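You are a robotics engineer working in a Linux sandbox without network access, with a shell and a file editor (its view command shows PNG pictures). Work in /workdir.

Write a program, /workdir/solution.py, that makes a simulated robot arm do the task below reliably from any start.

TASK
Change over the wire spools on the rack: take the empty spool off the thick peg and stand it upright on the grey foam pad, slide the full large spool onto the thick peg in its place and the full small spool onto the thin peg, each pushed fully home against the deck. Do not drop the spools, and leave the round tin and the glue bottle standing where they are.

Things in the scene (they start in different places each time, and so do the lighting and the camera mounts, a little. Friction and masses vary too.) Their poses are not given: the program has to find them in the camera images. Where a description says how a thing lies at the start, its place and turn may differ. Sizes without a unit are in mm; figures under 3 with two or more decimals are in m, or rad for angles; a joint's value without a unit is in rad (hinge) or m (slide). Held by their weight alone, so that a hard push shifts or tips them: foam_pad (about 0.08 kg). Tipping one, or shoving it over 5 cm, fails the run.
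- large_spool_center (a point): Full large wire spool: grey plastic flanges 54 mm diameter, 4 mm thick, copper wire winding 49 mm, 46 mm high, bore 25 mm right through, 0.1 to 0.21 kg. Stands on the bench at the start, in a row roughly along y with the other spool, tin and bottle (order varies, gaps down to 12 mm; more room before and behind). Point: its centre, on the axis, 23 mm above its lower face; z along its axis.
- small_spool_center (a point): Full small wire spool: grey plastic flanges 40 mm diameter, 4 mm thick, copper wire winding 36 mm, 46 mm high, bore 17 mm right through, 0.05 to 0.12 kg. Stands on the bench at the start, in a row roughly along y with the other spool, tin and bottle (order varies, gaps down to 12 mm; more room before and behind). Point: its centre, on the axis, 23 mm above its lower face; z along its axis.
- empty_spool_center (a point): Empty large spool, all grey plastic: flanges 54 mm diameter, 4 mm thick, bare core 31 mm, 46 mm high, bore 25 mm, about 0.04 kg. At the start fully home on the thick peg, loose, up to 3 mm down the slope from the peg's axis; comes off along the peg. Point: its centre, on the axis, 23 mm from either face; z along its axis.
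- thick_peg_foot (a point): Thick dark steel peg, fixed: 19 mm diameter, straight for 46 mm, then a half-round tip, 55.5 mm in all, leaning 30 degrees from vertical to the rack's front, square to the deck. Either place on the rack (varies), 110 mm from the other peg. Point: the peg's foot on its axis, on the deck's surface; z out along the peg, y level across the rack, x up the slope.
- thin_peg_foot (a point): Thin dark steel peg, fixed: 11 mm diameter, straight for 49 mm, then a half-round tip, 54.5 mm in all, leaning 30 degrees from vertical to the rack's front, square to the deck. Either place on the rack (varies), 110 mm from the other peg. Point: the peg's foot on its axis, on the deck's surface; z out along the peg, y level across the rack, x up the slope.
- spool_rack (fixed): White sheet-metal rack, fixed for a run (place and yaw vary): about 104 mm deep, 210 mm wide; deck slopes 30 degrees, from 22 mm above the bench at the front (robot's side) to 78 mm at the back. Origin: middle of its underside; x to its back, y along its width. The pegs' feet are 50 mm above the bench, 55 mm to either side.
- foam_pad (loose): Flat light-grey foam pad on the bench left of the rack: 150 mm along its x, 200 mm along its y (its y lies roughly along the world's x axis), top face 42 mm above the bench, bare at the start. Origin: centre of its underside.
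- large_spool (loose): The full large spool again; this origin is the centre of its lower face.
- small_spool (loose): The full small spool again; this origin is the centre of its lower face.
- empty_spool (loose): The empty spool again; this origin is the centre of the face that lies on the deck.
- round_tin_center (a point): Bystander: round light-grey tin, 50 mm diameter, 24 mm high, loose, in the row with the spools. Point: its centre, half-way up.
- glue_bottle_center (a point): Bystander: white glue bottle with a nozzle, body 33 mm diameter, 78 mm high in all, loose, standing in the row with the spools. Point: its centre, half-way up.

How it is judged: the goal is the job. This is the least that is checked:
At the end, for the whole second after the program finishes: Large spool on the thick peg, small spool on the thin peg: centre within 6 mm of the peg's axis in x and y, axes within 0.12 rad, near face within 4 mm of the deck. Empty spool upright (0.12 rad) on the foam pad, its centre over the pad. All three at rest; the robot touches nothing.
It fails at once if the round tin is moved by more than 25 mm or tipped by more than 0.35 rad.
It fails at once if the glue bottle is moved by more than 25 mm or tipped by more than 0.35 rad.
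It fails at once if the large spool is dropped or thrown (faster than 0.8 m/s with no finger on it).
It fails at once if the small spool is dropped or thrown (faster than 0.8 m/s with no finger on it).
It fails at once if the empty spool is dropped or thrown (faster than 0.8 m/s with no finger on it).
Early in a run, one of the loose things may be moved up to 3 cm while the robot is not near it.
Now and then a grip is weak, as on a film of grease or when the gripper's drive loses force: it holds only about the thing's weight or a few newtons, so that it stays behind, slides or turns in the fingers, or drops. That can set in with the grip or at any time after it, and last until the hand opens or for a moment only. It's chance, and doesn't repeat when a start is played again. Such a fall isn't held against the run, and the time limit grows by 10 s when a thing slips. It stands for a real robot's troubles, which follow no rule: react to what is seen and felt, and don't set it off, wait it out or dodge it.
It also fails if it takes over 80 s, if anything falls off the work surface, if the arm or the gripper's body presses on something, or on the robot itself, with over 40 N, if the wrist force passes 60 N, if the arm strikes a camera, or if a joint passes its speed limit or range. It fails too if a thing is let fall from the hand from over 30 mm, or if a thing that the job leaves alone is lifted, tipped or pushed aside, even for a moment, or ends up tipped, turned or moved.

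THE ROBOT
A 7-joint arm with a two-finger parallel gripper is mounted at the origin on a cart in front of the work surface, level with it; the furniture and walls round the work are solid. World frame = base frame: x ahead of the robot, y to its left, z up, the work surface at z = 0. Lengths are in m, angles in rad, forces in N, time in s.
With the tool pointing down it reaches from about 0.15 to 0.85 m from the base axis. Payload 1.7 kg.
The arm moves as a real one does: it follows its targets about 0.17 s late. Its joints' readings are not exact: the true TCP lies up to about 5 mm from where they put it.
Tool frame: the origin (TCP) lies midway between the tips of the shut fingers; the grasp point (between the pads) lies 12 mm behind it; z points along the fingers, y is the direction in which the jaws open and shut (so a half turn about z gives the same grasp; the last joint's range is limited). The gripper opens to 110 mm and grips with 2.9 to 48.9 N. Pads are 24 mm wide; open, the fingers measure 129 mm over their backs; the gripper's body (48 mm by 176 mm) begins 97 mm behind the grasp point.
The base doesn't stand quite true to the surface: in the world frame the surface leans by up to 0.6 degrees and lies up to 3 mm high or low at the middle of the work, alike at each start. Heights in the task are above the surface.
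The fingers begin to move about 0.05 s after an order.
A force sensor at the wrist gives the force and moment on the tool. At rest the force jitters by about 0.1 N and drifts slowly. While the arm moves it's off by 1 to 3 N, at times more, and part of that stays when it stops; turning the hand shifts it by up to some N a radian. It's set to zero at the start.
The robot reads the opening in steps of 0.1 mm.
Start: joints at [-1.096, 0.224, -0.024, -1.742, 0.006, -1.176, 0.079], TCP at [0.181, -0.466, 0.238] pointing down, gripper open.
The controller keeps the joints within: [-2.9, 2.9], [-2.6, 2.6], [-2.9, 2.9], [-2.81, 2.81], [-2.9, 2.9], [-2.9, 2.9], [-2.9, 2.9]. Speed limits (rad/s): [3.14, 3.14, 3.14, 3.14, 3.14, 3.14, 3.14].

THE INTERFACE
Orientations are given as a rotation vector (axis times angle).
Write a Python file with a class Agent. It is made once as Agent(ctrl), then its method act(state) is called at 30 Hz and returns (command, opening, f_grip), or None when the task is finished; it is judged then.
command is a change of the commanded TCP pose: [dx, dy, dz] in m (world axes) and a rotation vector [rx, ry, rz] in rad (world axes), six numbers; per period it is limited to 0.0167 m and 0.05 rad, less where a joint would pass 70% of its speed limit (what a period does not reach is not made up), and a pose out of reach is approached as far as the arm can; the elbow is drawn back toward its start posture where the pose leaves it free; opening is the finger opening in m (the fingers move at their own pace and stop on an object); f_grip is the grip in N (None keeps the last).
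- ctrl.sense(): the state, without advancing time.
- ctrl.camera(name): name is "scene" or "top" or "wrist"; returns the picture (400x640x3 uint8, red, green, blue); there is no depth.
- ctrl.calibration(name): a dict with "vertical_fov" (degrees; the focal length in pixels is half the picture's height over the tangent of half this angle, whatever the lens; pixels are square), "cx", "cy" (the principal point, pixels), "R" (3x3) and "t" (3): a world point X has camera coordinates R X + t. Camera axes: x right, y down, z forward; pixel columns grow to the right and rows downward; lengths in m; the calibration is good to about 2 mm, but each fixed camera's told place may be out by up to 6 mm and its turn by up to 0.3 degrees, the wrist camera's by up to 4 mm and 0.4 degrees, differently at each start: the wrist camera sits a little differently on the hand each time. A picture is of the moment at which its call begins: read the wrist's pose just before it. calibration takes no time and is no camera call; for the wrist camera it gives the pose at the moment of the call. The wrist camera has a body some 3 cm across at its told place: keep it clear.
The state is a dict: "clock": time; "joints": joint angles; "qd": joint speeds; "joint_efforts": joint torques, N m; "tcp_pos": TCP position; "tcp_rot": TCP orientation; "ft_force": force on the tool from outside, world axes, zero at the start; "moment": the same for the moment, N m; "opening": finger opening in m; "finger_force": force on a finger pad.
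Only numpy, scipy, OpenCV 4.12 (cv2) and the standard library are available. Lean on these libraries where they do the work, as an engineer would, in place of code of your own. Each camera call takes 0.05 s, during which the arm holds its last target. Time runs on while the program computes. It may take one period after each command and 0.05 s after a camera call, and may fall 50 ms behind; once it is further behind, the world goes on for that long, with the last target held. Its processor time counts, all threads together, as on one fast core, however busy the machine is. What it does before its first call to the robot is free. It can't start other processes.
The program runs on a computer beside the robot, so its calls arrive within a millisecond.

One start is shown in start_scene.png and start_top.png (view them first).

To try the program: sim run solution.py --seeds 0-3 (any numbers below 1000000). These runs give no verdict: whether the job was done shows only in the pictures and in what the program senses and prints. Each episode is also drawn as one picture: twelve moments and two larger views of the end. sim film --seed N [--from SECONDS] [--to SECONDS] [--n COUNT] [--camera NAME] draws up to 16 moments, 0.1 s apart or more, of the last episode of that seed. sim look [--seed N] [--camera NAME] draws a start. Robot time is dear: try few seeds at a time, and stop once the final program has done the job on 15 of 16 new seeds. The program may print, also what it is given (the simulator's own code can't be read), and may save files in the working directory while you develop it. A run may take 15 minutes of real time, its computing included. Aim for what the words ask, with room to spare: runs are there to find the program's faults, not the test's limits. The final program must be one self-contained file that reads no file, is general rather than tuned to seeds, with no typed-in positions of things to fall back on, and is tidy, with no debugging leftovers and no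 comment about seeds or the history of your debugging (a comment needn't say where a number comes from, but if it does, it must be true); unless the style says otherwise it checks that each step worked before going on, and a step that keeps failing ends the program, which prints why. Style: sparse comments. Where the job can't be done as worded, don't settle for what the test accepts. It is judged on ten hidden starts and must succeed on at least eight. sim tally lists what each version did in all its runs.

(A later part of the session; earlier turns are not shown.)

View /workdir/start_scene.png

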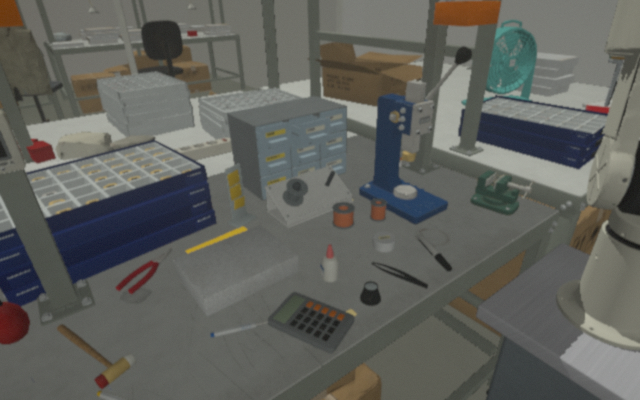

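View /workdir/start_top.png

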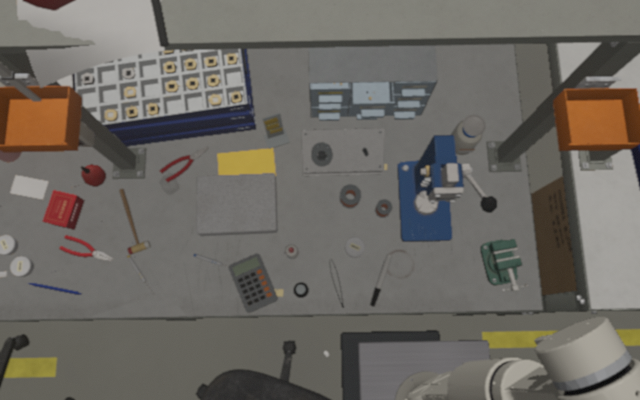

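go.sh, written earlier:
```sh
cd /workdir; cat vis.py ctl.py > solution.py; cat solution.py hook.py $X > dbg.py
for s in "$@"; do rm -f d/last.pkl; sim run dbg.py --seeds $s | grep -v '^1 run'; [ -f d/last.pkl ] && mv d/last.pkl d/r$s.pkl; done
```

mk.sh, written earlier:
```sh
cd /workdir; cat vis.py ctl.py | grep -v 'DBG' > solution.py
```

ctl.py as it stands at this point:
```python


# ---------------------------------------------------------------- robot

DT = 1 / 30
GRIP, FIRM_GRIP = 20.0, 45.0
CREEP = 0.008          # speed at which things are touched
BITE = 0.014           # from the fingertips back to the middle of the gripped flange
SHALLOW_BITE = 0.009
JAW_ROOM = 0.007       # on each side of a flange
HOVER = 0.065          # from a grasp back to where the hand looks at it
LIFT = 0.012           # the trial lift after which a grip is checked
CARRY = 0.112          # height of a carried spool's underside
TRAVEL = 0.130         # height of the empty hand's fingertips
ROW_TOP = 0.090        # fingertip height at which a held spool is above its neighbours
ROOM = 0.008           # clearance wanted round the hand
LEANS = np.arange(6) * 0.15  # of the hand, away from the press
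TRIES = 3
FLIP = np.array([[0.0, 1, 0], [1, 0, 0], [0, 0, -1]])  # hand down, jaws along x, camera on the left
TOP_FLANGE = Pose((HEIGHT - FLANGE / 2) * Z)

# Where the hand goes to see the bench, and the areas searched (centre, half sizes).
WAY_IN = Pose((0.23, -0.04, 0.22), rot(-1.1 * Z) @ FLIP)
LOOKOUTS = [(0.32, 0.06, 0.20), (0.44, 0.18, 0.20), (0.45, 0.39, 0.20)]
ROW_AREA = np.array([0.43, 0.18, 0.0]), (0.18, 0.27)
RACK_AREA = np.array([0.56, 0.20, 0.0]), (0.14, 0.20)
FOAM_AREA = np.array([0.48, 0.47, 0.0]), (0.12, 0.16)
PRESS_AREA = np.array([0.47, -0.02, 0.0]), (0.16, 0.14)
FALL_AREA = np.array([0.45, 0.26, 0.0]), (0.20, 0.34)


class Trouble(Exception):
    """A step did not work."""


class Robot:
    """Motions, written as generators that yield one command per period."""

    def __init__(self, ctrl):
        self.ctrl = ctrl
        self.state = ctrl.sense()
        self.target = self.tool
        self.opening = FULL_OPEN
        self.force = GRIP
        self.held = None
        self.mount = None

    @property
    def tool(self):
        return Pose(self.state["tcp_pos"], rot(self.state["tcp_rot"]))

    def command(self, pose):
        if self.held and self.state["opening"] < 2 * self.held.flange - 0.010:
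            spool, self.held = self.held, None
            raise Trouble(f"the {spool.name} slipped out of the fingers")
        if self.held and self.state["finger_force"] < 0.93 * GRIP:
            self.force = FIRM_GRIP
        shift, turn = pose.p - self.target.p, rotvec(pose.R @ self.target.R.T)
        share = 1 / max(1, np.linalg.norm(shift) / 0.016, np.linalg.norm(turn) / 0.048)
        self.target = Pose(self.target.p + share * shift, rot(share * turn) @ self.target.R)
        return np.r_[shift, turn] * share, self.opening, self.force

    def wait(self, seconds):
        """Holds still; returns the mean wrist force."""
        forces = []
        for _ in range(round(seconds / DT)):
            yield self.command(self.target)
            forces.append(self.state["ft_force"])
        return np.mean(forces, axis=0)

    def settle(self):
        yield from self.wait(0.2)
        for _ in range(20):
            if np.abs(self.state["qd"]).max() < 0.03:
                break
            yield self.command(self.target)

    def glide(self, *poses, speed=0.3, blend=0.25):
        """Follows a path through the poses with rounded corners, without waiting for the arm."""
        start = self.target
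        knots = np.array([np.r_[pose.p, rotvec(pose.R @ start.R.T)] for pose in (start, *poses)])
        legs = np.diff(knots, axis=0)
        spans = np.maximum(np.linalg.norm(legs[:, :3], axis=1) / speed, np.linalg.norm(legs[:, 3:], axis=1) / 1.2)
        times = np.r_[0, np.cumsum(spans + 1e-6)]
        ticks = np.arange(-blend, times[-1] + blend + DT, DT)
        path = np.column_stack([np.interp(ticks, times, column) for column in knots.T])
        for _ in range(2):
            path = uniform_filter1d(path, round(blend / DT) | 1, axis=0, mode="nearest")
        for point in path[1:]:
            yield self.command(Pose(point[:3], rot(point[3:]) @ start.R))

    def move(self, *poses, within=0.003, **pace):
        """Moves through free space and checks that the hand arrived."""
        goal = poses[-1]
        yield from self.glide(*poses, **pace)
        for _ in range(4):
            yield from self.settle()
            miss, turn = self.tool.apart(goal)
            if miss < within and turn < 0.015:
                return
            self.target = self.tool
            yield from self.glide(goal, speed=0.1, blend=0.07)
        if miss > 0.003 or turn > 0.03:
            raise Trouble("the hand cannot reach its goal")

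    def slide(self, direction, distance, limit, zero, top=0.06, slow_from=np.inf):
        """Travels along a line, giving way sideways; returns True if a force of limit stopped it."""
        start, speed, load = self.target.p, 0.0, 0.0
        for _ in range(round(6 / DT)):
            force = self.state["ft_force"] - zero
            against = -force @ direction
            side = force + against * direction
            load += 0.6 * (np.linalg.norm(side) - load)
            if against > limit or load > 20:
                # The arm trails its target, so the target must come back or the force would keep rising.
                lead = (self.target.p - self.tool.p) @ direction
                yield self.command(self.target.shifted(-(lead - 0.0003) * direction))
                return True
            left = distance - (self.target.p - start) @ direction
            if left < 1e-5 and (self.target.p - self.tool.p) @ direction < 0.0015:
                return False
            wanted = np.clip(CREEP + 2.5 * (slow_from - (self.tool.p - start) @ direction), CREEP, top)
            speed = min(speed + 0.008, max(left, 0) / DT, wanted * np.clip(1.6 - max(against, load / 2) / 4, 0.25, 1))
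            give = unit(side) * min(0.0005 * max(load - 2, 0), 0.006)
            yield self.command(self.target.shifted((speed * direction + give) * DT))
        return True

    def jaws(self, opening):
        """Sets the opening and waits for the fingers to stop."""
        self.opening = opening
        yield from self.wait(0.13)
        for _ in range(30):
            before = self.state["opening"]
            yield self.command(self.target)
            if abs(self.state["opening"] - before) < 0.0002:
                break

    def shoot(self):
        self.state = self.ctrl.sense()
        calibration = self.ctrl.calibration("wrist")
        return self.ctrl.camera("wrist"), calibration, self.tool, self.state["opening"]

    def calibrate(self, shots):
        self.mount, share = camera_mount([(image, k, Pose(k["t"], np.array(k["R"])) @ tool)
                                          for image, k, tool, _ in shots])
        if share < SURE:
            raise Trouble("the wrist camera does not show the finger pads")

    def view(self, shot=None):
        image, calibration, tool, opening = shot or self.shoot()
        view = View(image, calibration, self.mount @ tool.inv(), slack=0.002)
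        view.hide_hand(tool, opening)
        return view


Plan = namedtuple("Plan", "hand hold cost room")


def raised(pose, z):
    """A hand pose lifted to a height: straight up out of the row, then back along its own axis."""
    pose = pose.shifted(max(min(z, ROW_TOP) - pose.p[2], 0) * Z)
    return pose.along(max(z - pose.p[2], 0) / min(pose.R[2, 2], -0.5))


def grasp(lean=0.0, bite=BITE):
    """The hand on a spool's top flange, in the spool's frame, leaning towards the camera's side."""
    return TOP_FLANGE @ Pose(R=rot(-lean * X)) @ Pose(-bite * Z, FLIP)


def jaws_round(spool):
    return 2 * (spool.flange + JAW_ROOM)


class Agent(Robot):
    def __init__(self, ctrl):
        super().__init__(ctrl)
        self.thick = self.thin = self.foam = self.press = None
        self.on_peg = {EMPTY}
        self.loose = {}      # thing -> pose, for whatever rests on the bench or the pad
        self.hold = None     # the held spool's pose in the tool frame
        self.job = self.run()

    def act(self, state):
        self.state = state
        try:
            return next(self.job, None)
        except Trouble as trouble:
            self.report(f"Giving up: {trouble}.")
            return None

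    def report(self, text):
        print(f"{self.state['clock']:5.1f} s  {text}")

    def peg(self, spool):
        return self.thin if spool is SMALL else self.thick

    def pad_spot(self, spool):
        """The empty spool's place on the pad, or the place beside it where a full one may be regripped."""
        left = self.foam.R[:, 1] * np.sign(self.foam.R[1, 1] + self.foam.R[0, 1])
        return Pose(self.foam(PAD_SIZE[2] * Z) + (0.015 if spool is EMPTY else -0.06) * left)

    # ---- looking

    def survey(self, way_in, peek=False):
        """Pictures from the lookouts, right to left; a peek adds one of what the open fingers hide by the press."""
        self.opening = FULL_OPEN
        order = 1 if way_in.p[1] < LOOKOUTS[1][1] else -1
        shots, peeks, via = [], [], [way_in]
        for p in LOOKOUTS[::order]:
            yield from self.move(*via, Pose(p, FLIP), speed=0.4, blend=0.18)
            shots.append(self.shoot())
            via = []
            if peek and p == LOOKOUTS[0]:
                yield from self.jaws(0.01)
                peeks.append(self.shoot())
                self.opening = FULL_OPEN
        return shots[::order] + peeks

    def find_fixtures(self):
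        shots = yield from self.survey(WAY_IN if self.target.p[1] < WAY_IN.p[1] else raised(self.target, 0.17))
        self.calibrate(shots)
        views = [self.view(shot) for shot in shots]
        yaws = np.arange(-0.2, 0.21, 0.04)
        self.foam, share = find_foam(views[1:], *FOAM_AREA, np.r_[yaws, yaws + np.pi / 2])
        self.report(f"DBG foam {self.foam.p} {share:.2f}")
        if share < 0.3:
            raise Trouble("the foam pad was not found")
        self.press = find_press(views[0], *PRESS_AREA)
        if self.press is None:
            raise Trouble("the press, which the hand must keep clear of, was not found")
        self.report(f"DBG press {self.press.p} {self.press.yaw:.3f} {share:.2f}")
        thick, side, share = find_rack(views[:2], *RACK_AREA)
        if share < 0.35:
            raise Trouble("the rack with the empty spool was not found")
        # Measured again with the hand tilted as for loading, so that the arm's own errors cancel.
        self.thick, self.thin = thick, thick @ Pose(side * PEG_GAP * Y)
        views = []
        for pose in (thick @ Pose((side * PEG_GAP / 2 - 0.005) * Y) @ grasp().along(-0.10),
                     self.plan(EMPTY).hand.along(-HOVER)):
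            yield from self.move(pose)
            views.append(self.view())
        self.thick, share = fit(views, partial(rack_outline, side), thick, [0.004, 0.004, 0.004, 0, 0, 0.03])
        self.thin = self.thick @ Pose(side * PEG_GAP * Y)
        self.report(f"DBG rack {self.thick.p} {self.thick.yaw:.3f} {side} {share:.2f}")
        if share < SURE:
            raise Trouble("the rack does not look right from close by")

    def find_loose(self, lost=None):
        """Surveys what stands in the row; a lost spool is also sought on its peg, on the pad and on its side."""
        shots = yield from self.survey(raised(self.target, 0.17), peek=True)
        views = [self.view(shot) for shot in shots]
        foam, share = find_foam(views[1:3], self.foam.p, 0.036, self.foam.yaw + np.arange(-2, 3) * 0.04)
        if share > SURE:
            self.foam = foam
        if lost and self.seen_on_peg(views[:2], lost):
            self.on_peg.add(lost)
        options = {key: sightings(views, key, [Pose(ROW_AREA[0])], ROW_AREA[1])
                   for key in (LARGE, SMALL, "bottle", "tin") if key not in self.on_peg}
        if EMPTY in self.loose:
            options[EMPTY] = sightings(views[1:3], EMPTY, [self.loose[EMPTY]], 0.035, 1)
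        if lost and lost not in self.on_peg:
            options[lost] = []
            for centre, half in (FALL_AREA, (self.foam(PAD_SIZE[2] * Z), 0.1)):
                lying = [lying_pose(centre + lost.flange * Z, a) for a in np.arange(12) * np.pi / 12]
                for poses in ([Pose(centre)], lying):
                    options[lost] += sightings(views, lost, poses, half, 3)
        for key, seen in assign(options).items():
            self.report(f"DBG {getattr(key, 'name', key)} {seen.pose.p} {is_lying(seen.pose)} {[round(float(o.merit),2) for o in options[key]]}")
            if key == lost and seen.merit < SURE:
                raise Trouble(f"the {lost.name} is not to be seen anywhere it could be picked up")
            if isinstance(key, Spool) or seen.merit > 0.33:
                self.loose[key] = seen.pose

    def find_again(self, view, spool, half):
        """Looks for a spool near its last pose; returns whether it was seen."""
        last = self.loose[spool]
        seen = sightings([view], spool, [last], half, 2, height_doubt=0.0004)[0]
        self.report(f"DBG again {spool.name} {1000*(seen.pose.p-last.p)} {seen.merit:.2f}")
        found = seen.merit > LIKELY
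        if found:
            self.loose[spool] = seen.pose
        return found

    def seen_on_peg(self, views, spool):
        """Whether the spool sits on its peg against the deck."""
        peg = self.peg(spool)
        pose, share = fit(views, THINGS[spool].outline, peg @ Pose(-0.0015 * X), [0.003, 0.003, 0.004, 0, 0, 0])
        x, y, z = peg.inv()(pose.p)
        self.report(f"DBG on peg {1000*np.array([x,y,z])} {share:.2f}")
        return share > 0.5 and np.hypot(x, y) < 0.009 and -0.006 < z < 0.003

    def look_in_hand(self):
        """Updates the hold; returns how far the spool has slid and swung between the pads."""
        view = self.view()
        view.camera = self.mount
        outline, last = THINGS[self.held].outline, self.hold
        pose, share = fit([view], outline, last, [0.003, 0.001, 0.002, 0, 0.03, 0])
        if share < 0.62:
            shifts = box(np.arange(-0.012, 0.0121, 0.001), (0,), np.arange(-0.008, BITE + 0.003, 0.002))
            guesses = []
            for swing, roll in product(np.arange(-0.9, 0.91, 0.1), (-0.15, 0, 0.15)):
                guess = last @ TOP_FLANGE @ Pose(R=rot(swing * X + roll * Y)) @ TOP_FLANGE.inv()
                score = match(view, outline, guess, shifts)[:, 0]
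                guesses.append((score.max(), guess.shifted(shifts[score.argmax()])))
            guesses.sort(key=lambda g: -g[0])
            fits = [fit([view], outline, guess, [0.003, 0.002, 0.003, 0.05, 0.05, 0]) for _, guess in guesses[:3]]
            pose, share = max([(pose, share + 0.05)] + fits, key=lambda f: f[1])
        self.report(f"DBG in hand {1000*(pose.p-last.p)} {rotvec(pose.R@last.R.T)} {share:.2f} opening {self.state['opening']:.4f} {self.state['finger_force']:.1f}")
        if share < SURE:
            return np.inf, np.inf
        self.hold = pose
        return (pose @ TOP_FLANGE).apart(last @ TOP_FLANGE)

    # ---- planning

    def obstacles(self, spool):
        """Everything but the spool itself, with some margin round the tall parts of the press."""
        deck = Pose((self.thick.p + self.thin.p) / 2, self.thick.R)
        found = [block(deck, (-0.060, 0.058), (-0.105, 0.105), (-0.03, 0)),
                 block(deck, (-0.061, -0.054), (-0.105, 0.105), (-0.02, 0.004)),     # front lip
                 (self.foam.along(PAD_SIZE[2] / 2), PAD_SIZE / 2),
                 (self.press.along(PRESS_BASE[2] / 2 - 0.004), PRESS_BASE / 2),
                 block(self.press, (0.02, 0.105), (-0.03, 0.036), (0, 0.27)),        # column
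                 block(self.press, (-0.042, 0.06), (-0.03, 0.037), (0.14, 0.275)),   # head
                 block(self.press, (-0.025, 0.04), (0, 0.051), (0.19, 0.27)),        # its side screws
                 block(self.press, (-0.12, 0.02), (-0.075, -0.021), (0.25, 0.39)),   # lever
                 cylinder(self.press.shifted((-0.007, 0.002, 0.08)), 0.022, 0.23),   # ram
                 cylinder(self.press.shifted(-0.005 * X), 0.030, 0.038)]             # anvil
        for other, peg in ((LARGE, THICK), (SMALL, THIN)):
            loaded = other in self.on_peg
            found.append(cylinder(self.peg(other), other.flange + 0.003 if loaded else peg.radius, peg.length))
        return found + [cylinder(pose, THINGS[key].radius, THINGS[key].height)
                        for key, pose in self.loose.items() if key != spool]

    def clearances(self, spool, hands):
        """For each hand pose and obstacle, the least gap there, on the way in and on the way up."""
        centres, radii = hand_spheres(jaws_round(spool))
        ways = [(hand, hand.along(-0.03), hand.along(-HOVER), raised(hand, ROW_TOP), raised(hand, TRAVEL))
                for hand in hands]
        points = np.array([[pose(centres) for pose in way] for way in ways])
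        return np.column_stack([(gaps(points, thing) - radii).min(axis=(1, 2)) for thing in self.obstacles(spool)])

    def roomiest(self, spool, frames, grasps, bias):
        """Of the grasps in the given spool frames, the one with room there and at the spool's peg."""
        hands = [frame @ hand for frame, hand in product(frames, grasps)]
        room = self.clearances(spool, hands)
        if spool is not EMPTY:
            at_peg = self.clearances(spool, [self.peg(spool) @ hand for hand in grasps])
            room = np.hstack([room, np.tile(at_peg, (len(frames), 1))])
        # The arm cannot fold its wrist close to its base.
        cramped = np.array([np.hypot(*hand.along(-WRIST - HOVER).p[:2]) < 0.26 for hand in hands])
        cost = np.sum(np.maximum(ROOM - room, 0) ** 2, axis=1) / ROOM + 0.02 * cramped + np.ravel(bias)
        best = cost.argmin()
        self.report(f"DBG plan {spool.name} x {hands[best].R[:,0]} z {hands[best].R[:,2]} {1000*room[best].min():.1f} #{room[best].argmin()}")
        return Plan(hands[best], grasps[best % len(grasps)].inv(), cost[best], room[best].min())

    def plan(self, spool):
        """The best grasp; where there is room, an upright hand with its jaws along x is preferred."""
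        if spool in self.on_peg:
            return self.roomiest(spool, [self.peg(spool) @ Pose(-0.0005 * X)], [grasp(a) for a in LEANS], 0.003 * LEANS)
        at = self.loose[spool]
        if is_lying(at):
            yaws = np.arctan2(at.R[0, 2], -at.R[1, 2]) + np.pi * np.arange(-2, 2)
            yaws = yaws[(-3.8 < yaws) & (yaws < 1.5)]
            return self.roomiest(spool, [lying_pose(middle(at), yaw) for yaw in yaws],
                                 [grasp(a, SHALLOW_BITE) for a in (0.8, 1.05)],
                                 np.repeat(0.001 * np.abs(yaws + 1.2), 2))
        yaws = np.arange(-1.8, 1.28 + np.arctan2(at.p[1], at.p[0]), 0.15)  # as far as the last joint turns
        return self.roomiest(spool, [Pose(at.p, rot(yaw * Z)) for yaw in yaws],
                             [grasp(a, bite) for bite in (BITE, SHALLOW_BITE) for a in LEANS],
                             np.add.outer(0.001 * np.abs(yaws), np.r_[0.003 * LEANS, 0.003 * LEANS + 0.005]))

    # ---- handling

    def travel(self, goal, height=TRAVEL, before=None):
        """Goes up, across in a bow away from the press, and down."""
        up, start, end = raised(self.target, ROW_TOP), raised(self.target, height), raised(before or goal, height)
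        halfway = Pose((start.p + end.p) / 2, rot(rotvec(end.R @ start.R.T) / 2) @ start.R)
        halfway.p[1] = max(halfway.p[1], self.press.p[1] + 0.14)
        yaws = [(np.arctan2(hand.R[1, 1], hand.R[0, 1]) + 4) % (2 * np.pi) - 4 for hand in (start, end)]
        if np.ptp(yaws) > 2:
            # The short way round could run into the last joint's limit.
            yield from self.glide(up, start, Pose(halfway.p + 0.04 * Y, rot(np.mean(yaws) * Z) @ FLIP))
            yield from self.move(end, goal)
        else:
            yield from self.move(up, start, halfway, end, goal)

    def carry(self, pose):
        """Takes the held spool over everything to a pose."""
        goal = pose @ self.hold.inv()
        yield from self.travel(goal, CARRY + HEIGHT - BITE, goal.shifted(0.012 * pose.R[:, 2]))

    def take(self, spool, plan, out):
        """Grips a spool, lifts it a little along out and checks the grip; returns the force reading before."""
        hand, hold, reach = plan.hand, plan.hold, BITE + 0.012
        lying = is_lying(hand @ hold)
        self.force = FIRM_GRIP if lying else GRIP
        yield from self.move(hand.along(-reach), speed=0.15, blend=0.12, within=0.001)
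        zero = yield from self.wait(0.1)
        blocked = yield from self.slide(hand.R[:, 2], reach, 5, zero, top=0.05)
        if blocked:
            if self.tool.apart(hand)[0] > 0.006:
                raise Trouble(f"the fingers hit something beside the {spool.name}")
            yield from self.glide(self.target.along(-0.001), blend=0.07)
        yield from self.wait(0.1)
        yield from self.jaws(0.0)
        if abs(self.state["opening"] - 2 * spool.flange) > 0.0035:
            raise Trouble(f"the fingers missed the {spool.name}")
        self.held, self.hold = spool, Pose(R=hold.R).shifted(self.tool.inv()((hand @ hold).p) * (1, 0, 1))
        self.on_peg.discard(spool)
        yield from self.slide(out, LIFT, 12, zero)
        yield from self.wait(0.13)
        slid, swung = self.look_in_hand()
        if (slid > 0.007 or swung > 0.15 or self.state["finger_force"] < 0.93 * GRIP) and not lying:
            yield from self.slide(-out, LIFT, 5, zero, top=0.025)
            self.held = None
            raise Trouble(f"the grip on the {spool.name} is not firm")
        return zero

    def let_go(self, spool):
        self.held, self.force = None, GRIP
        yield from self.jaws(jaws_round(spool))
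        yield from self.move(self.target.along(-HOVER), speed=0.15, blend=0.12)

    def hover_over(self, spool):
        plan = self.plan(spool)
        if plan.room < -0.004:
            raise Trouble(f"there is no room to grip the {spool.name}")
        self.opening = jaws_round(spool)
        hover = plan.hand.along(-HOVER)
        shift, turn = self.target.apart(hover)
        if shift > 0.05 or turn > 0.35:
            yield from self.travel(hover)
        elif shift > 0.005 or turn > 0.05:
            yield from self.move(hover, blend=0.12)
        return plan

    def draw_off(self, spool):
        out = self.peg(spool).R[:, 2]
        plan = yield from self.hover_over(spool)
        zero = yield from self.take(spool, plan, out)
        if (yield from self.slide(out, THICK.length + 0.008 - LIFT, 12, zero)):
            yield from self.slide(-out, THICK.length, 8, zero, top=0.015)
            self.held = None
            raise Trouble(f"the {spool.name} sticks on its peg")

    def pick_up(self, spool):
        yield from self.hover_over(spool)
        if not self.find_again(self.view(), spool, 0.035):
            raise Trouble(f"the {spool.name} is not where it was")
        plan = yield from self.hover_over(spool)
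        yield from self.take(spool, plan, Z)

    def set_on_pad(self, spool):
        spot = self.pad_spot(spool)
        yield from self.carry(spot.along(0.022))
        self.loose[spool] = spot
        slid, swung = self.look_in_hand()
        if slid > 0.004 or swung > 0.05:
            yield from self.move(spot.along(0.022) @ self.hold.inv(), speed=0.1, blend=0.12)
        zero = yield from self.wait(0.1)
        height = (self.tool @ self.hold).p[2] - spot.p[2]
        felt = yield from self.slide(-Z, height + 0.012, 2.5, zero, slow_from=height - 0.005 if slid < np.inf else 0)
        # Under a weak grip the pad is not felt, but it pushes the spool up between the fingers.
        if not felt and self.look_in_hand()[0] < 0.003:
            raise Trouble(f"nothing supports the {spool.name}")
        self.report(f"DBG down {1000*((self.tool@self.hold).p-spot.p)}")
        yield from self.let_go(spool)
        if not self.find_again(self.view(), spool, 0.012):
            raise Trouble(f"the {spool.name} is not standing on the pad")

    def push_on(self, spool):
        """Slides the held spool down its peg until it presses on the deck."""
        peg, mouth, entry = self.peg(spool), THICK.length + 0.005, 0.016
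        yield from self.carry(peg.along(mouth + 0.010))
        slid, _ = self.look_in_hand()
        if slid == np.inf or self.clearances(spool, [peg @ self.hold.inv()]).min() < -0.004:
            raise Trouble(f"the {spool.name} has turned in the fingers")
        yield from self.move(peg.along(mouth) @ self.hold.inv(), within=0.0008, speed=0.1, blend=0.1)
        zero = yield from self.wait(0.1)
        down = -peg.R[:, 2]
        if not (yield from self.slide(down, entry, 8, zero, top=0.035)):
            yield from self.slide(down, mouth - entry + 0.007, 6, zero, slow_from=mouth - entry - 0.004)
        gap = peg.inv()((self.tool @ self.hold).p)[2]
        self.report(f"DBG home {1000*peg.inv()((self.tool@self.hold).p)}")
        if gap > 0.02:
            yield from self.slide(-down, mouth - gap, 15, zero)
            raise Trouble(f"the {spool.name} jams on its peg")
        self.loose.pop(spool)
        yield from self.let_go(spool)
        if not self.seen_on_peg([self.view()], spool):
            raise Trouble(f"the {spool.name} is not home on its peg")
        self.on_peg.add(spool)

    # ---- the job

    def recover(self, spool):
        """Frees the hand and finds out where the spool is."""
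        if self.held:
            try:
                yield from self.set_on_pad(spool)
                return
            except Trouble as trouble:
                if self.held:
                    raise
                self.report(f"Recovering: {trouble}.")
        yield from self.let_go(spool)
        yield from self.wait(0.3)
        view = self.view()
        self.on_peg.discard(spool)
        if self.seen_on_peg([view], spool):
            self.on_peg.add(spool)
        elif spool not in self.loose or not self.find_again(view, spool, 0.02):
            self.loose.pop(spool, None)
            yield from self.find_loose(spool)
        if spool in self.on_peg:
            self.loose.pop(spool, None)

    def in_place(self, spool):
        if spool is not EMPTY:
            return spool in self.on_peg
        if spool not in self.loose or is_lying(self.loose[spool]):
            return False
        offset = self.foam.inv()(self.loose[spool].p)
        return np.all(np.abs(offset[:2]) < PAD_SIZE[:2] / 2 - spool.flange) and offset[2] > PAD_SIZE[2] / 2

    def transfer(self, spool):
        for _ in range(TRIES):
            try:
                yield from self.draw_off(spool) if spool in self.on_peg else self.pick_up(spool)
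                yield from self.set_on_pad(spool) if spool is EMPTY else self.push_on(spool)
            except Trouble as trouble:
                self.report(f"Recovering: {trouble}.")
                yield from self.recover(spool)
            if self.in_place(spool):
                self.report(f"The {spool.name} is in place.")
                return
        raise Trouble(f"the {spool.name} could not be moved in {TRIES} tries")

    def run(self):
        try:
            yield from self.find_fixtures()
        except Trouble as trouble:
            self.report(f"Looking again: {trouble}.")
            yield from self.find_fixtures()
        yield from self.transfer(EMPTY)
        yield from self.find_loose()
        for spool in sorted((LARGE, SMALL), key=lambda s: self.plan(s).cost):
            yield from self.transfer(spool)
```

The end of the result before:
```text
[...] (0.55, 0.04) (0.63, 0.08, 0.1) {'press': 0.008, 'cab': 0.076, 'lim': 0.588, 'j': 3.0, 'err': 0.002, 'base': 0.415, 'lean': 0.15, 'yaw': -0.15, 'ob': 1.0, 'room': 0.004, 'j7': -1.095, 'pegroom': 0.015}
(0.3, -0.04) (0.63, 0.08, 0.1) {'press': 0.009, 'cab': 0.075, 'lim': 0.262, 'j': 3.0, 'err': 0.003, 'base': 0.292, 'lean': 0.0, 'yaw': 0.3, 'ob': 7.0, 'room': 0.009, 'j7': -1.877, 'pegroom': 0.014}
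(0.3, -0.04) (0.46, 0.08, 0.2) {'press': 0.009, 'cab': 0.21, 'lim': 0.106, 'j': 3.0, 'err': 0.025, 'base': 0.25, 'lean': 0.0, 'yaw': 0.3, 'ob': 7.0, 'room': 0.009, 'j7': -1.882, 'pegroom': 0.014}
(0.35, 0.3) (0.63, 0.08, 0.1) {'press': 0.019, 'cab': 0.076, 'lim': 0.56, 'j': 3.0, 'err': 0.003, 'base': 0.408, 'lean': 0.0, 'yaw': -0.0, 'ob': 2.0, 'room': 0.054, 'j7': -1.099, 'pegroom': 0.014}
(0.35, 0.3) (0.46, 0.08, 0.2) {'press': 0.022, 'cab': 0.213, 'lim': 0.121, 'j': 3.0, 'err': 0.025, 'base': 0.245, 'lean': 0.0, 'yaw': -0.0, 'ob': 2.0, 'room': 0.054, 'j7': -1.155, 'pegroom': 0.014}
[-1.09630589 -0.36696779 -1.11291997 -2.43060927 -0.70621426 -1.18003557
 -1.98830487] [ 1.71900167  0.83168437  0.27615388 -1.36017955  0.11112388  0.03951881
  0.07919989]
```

```bash
cd /workdir; python3 - <<'E'
s=open('ctl.py').read()
s=s.replace('''        halfway.p[1] = max(halfway.p[1], self.press.p[1] + 0.14)
''','''        if halfway.p[1] < self.press.p[1] + 0.14:
            halfway.p[:2] = min(start.p, end.p, key=lambda p: p[1])[0], self.press.p[1] + 0.14
''')
s=s.replace('''yaws = np.arange(-1.8, 1.28 + np.arctan2(at.p[1], at.p[0]), 0.15)  # as far as the last joint turns''','''yaws = np.arange(-1.8, 1.28 + np.arctan2(at.p[1], at.p[0]), 0.15)  # within the last joint's range''')
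open('ctl.py','w').write(s)
E
bash mk.sh; python3 mock.py st | cut -c1-125 | tail -15; bash go.sh 238 255 | grep -v 'DBG down'| cut -c1-150
```

```text
(0.42, -0.02) (0.46, 0.08, 0.2) {'press': 0.008, 'cab': 0.212, 'lim': 0.234, 'j': 3.0, 'err': 0.015, 'base': 0.285, 'lean': 0
(0.447, -0.029) (0.63, 0.08, 0.1) {'press': 0.001, 'cab': 0.079, 'lim': 0.194, 'j': 3.0, 'err': 0.022, 'base': 0.258, 'lean':
(0.447, -0.029) (0.46, 0.08, 0.2) {'press': 0.001, 'cab': 0.212, 'lim': 0.194, 'j': 3.0, 'err': 0.025, 'base': 0.258, 'lean':
(0.455, -0.01) (0.63, 0.08, 0.1) {'press': 0.015, 'cab': 0.075, 'lim': 0.09, 'j': 3.0, 'err': 0.012, 'base': 0.224, 'lean': 0
(0.455, -0.01) (0.46, 0.08, 0.2) {'press': 0.015, 'cab': 0.212, 'lim': 0.09, 'j': 3.0, 'err': 0.012, 'base': 0.224, 'lean': 0
(0.425, -0.04) (0.63, 0.08, 0.1) {'press': 0.01, 'cab': 0.076, 'lim': 0.168, 'j': 3.0, 'err': 0.015, 'base': 0.249, 'lean': 0
(0.425, -0.04) (0.46, 0.08, 0.2) {'press': 0.01, 'cab': 0.212, 'lim': 0.168, 'j': 3.0, 'err': 0.014, 'base': 0.249, 'lean': 0
(0.425, 0.01) (0.63, 0.08, 0.1) {'press': 0.011, 'cab': 0.077, 'lim': 0.406, 'j': 3.0, 'err': 0.003, 'base': 0.346, 'lean': 0
(0.45, 0.02) (0.63, 0.08, 0.1) {'press': 0.01, 'cab': 0.077, 'lim': 0.5, 'j': 3.0, 'err': 0.002, 'base': 0.388, 'lean': 0.3, 
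(0.48, 0.03) (0.63, 0.08, 0.1) {'press': 0.008, 'cab': 0.077, 'lim': 0.588, 'j': 3.0, 'err': 0.001, 'base': 0.415, 'lean': 0.
(0.55, 0.04) (0.63, 0.08, 0.1) {'press': 0.008, 'cab': 0.076, 'lim': 0.588, 'j': 3.0, 'err': 0.002, 'base': 0.415, 'lean': 0.
(0.3, -0.04) (0.63, 0.08, 0.1) {'press': 0.009, 'cab': 0.075, 'lim': 0.263, 'j': 3.0, 'err': 0.003, 'base': 0.253, 'lean': 0.
(0.3, -0.04) (0.46, 0.08, 0.2) {'press': 0.009, 'cab': 0.21, 'lim': 0.106, 'j': 3.0, 'err': 0.021, 'base': 0.248, 'lean': 0.0
(0.35, 0.3) (0.63, 0.08, 0.1) {'press': 0.019, 'cab': 0.076, 'lim': 0.56, 'j': 3.0, 'err': 0.003, 'base': 0.408, 'lean': 0.0,
(0.35, 0.3) (0.46, 0.08, 0.2) {'press': 0.022, 'cab': 0.213, 'lim': 0.121, 'j': 3.0, 'err': 0.025, 'base': 0.245, 'lean': 0.0
seed 238: ran (54.53 s, 2.9 s of it while the program computed)
  peaks (forces smoothed over 0.04 s; joint_speed as a share of its limit): {'wrist_N': 13.2, 'joint_speed': 0.53}
  printed:
      7.1 s  DBG foam [ 0.54   0.453 -0.003] 0.73
      7.1 s  DBG press [ 0.496 -0.025  0.   ] -0.000 0.73
      7.1 s  DBG plan empty spool x [-0.185  0.983  0.   ] z [ 0.491  0.092 -0.866] 16.0 #10
     12.0 s  DBG rack [0.613 0.205 0.048] 0.187 -1 0.68
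     12.0 s  DBG plan empty spool x [-0.186  0.983  0.   ] z [ 0.491  0.093 -0.866] 16.8 #10
     15.3 s  DBG in hand [-0.616 -0.126  1.127] [ 0.    -0.004  0.   ] 0.80 opening 0.0524 20.0
     19.0 s  DBG in hand [-0.425  0.086  0.315] [ 0.    -0.009  0.   ] 0.93 opening 0.0524 20.0
     21.5 s  DBG again empty spool [ 0.429 -0.34   0.178] 0.64
     21.5 s  The empty spool is in place.
     25.7 s  DBG large spool [ 0.432  0.195 -0.   ] False [0.62, 0.26, 0.2, 0.16]
     25.7 s  DBG small spool [ 0.447 -0.029 -0.004] False [0.49, 0.33, 0.24, 0.22]
     25.7 s  DBG bottle [0.371 0.321 0.003] False [0.62, 0.32, 0.26, 0.23]
     25.7 s  DBG tin [ 0.495 -0.026  0.006] False [0.46, 0.42, 0.33, 0.31]
     25.7 s  DBG empty spool [0.54  0.468 0.042] False [0.65]
     25.7 s  DBG plan large spool x [0. 1. 0.] z [ 0.  0. -1.] 16.5 #26
     25.7 s  DBG plan small spool x [-0.839  0.326 -0.435] z [ 0.405 -0.158 -0.9  ] -0.4 #9
     25.7 s  DBG plan large spool x [0. 1. 0.] z [ 0.  0. -1.] 16.5 #26
     28.8 s  DBG again large spool [ 0.941 -0.069 -0.2  ] 0.58
     28.8 s  DBG plan large spool x [0. 1. 0.] z [ 0.  0. -1.] 16.5 #26
     31.6 s  DBG in hand [-0.135 -0.188  1.724] [0.    0.022 0.   ] 0.86 opening 0.0536 20.0
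     33.9 s  DBG in hand [-0.22  -0.063  0.458] [ 0.    -0.004  0.   ] 0.88 opening 0.0536 20.0
     37.6 s  DBG home [ 0.193 -0.657 -2.721]
     38.8 s  DBG on peg [-1.253 -0.489 -2.606] 0.91
     38.8 s  The large spool is in place.
     38.8 s  DBG plan small spool x [-0.839  0.326 -0.435] z [ 0.405 -0.158 -0.9  ] -0.4 #9
     41.5 s  DBG again small spool [ 1.405  0.364 -0.038] 0.51
     41.5 s  DBG plan small spool x [-0.839  0.326 -0.435] z [ 0.405 -0.158 -0.9  ] -0.4 #9
     45.0 s  DBG in hand [-0.965 -0.576 -0.047] [ 0.    -0.003  0.   ] 0.72 opening 0.0398 20.0
     47.8 s  DBG in hand [ 1.466  0.19  -1.871] [0.    0.019 0.   ] 0.75 opening 0.0398 20.0
     51.3 s  DBG home [ 0.255 -0.587 -0.873]
     53.2 s  DBG on peg [-1.235 -2.001 -0.836] 0.78
     53.2 s  The small spool is in place.
seed 238 drawn, picture: /workdir/pics/film_36_238.png
seed 255: ran (57.91 s, 2.99 s of it while the program computed)
  peaks (forces smoothed over 0.04 s; joint_speed as a share of its limit): {'wrist_N': 7.48, 'joint_speed': 0.59}
  printed:
      7.1 s  DBG foam [ 0.5    0.491 -0.001] 0.80
      7.1 s  DBG press [ 0.496 -0.024  0.   ] -0.000 0.80
      7.1 s  DBG plan empty spool x [-0.158  0.987  0.   ] z [ 0.494  0.079 -0.866] 16.5 #10
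     11.8 s  DBG rack [0.55  0.124 0.047] 0.159 1 0.74
     11.8 s  DBG plan empty spool x [-0.158  0.987  0.   ] z [ 0.494  0.079 -0.866] 16.5 #10
     15.1 s  DBG in hand [-0.198  0.042 -0.354] [ 0.    -0.003  0.   ] 0.89 opening 0.0524 20.0
     19.2 s  DBG in hand [ 0.159  0.004 -0.042] [0.    0.003 0.   ] 0.96 opening 0.0524 20.0
     21.8 s  DBG again empty spool [ 0.321  0.615 -0.14 ] 0.70
     21.8 s  The empty spool is in place.
     26.1 s  DBG large spool [0.406 0.266 0.002] False [0.62, 0.29, 0.26, 0.26]
     26.1 s  DBG small spool [0.457 0.021 0.001] False [0.54, 0.34, 0.32, 0.27]
     26.1 s  DBG bottle [0.422 0.195 0.003] False [0.65, 0.26, 0.23, 0.23]
     26.1 s  DBG tin [0.41  0.353 0.002] False [0.66, 0.48, 0.38, 0.31]
     26.1 s  DBG empty spool [0.499 0.505 0.043] False [0.66]
     26.1 s  DBG plan large spool x [0. 1. 0.] z [ 0.  0. -1.] 16.1 #26
     26.1 s  DBG plan small spool x [-0.282  0.913 -0.296] z [ 0.087 -0.282 -0.955] 7.7 #3
     26.1 s  DBG plan large spool x [0. 1. 0.] z [ 0.  0. -1.] 16.1 #26
     29.4 s  DBG again large spool [-0.065  0.012 -0.446] 0.66
     29.4 s  DBG plan large spool x [0. 1. 0.] z [ 0.  0. -1.] 16.1 #26
     32.2 s  DBG in hand [-0.866 -0.099  3.732] [ 0.     0.007 -0.   ] 0.76 opening 0.0524 20.0
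     34.6 s  DBG in hand [ 0.017 -0.018 -0.282] [-0.    -0.003 -0.   ] 0.87 opening 0.0524 20.0
     38.1 s  DBG home [ 0.423 -0.372 -0.688]
     39.3 s  DBG on peg [-1.614 -0.167 -0.407] 0.90
     39.3 s  The large spool is in place.
     39.3 s  DBG plan small spool x [-0.282  0.913 -0.296] z [ 0.087 -0.282 -0.955] 7.7 #3
     41.5 s  DBG again small spool [ 0.267 -0.97  -0.096] 0.44
     41.5 s  DBG plan small spool x [-0.282  0.913 -0.296] z [ 0.087 -0.282 -0.955] 7.1 #6
     44.2 s  DBG in hand [-10.94   -3.135  18.099] [ 0.04  -0.1   -0.039] 0.64 opening 0.0399 20.0
     44.9 s  Recovering: the grip on the small spool is not firm.
     46.5 s  DBG on peg [-1.5  0.   0. ] 0.00
     46.5 s  DBG again small spool [-0.154 -0.153 -0.099] 0.42
     46.5 s  DBG plan small spool x [-0.416  0.86  -0.296] z [ 0.129 -0.266 -0.955] 7.5 #3
     47.3 s  DBG again small spool [ 0.233  0.29  -0.099] 0.43
     47.3 s  DBG plan small spool x [-0.282  0.913 -0.296] z [ 0.087 -0.282 -0.955] 7.2 #6
     50.7 s  DBG in hand [ 1.183 -0.49   2.614] [0.    0.062 0.   ] 0.61 opening 0.0399 20.0
     52.5 s  DBG in hand [-0.471  0.188  0.04 ] [ 0.    -0.016  0.   ] 0.69 opening 0.0399 20.0
     55.4 s  DBG home [ 0.485 -1.257 -0.659]
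     56.6 s  DBG on peg [-1.611 -2.224 -0.608] 0.85
     56.6 s  The small spool is in place.
seed 255 drawn, picture: /workdir/pics/film_37_255.png
```

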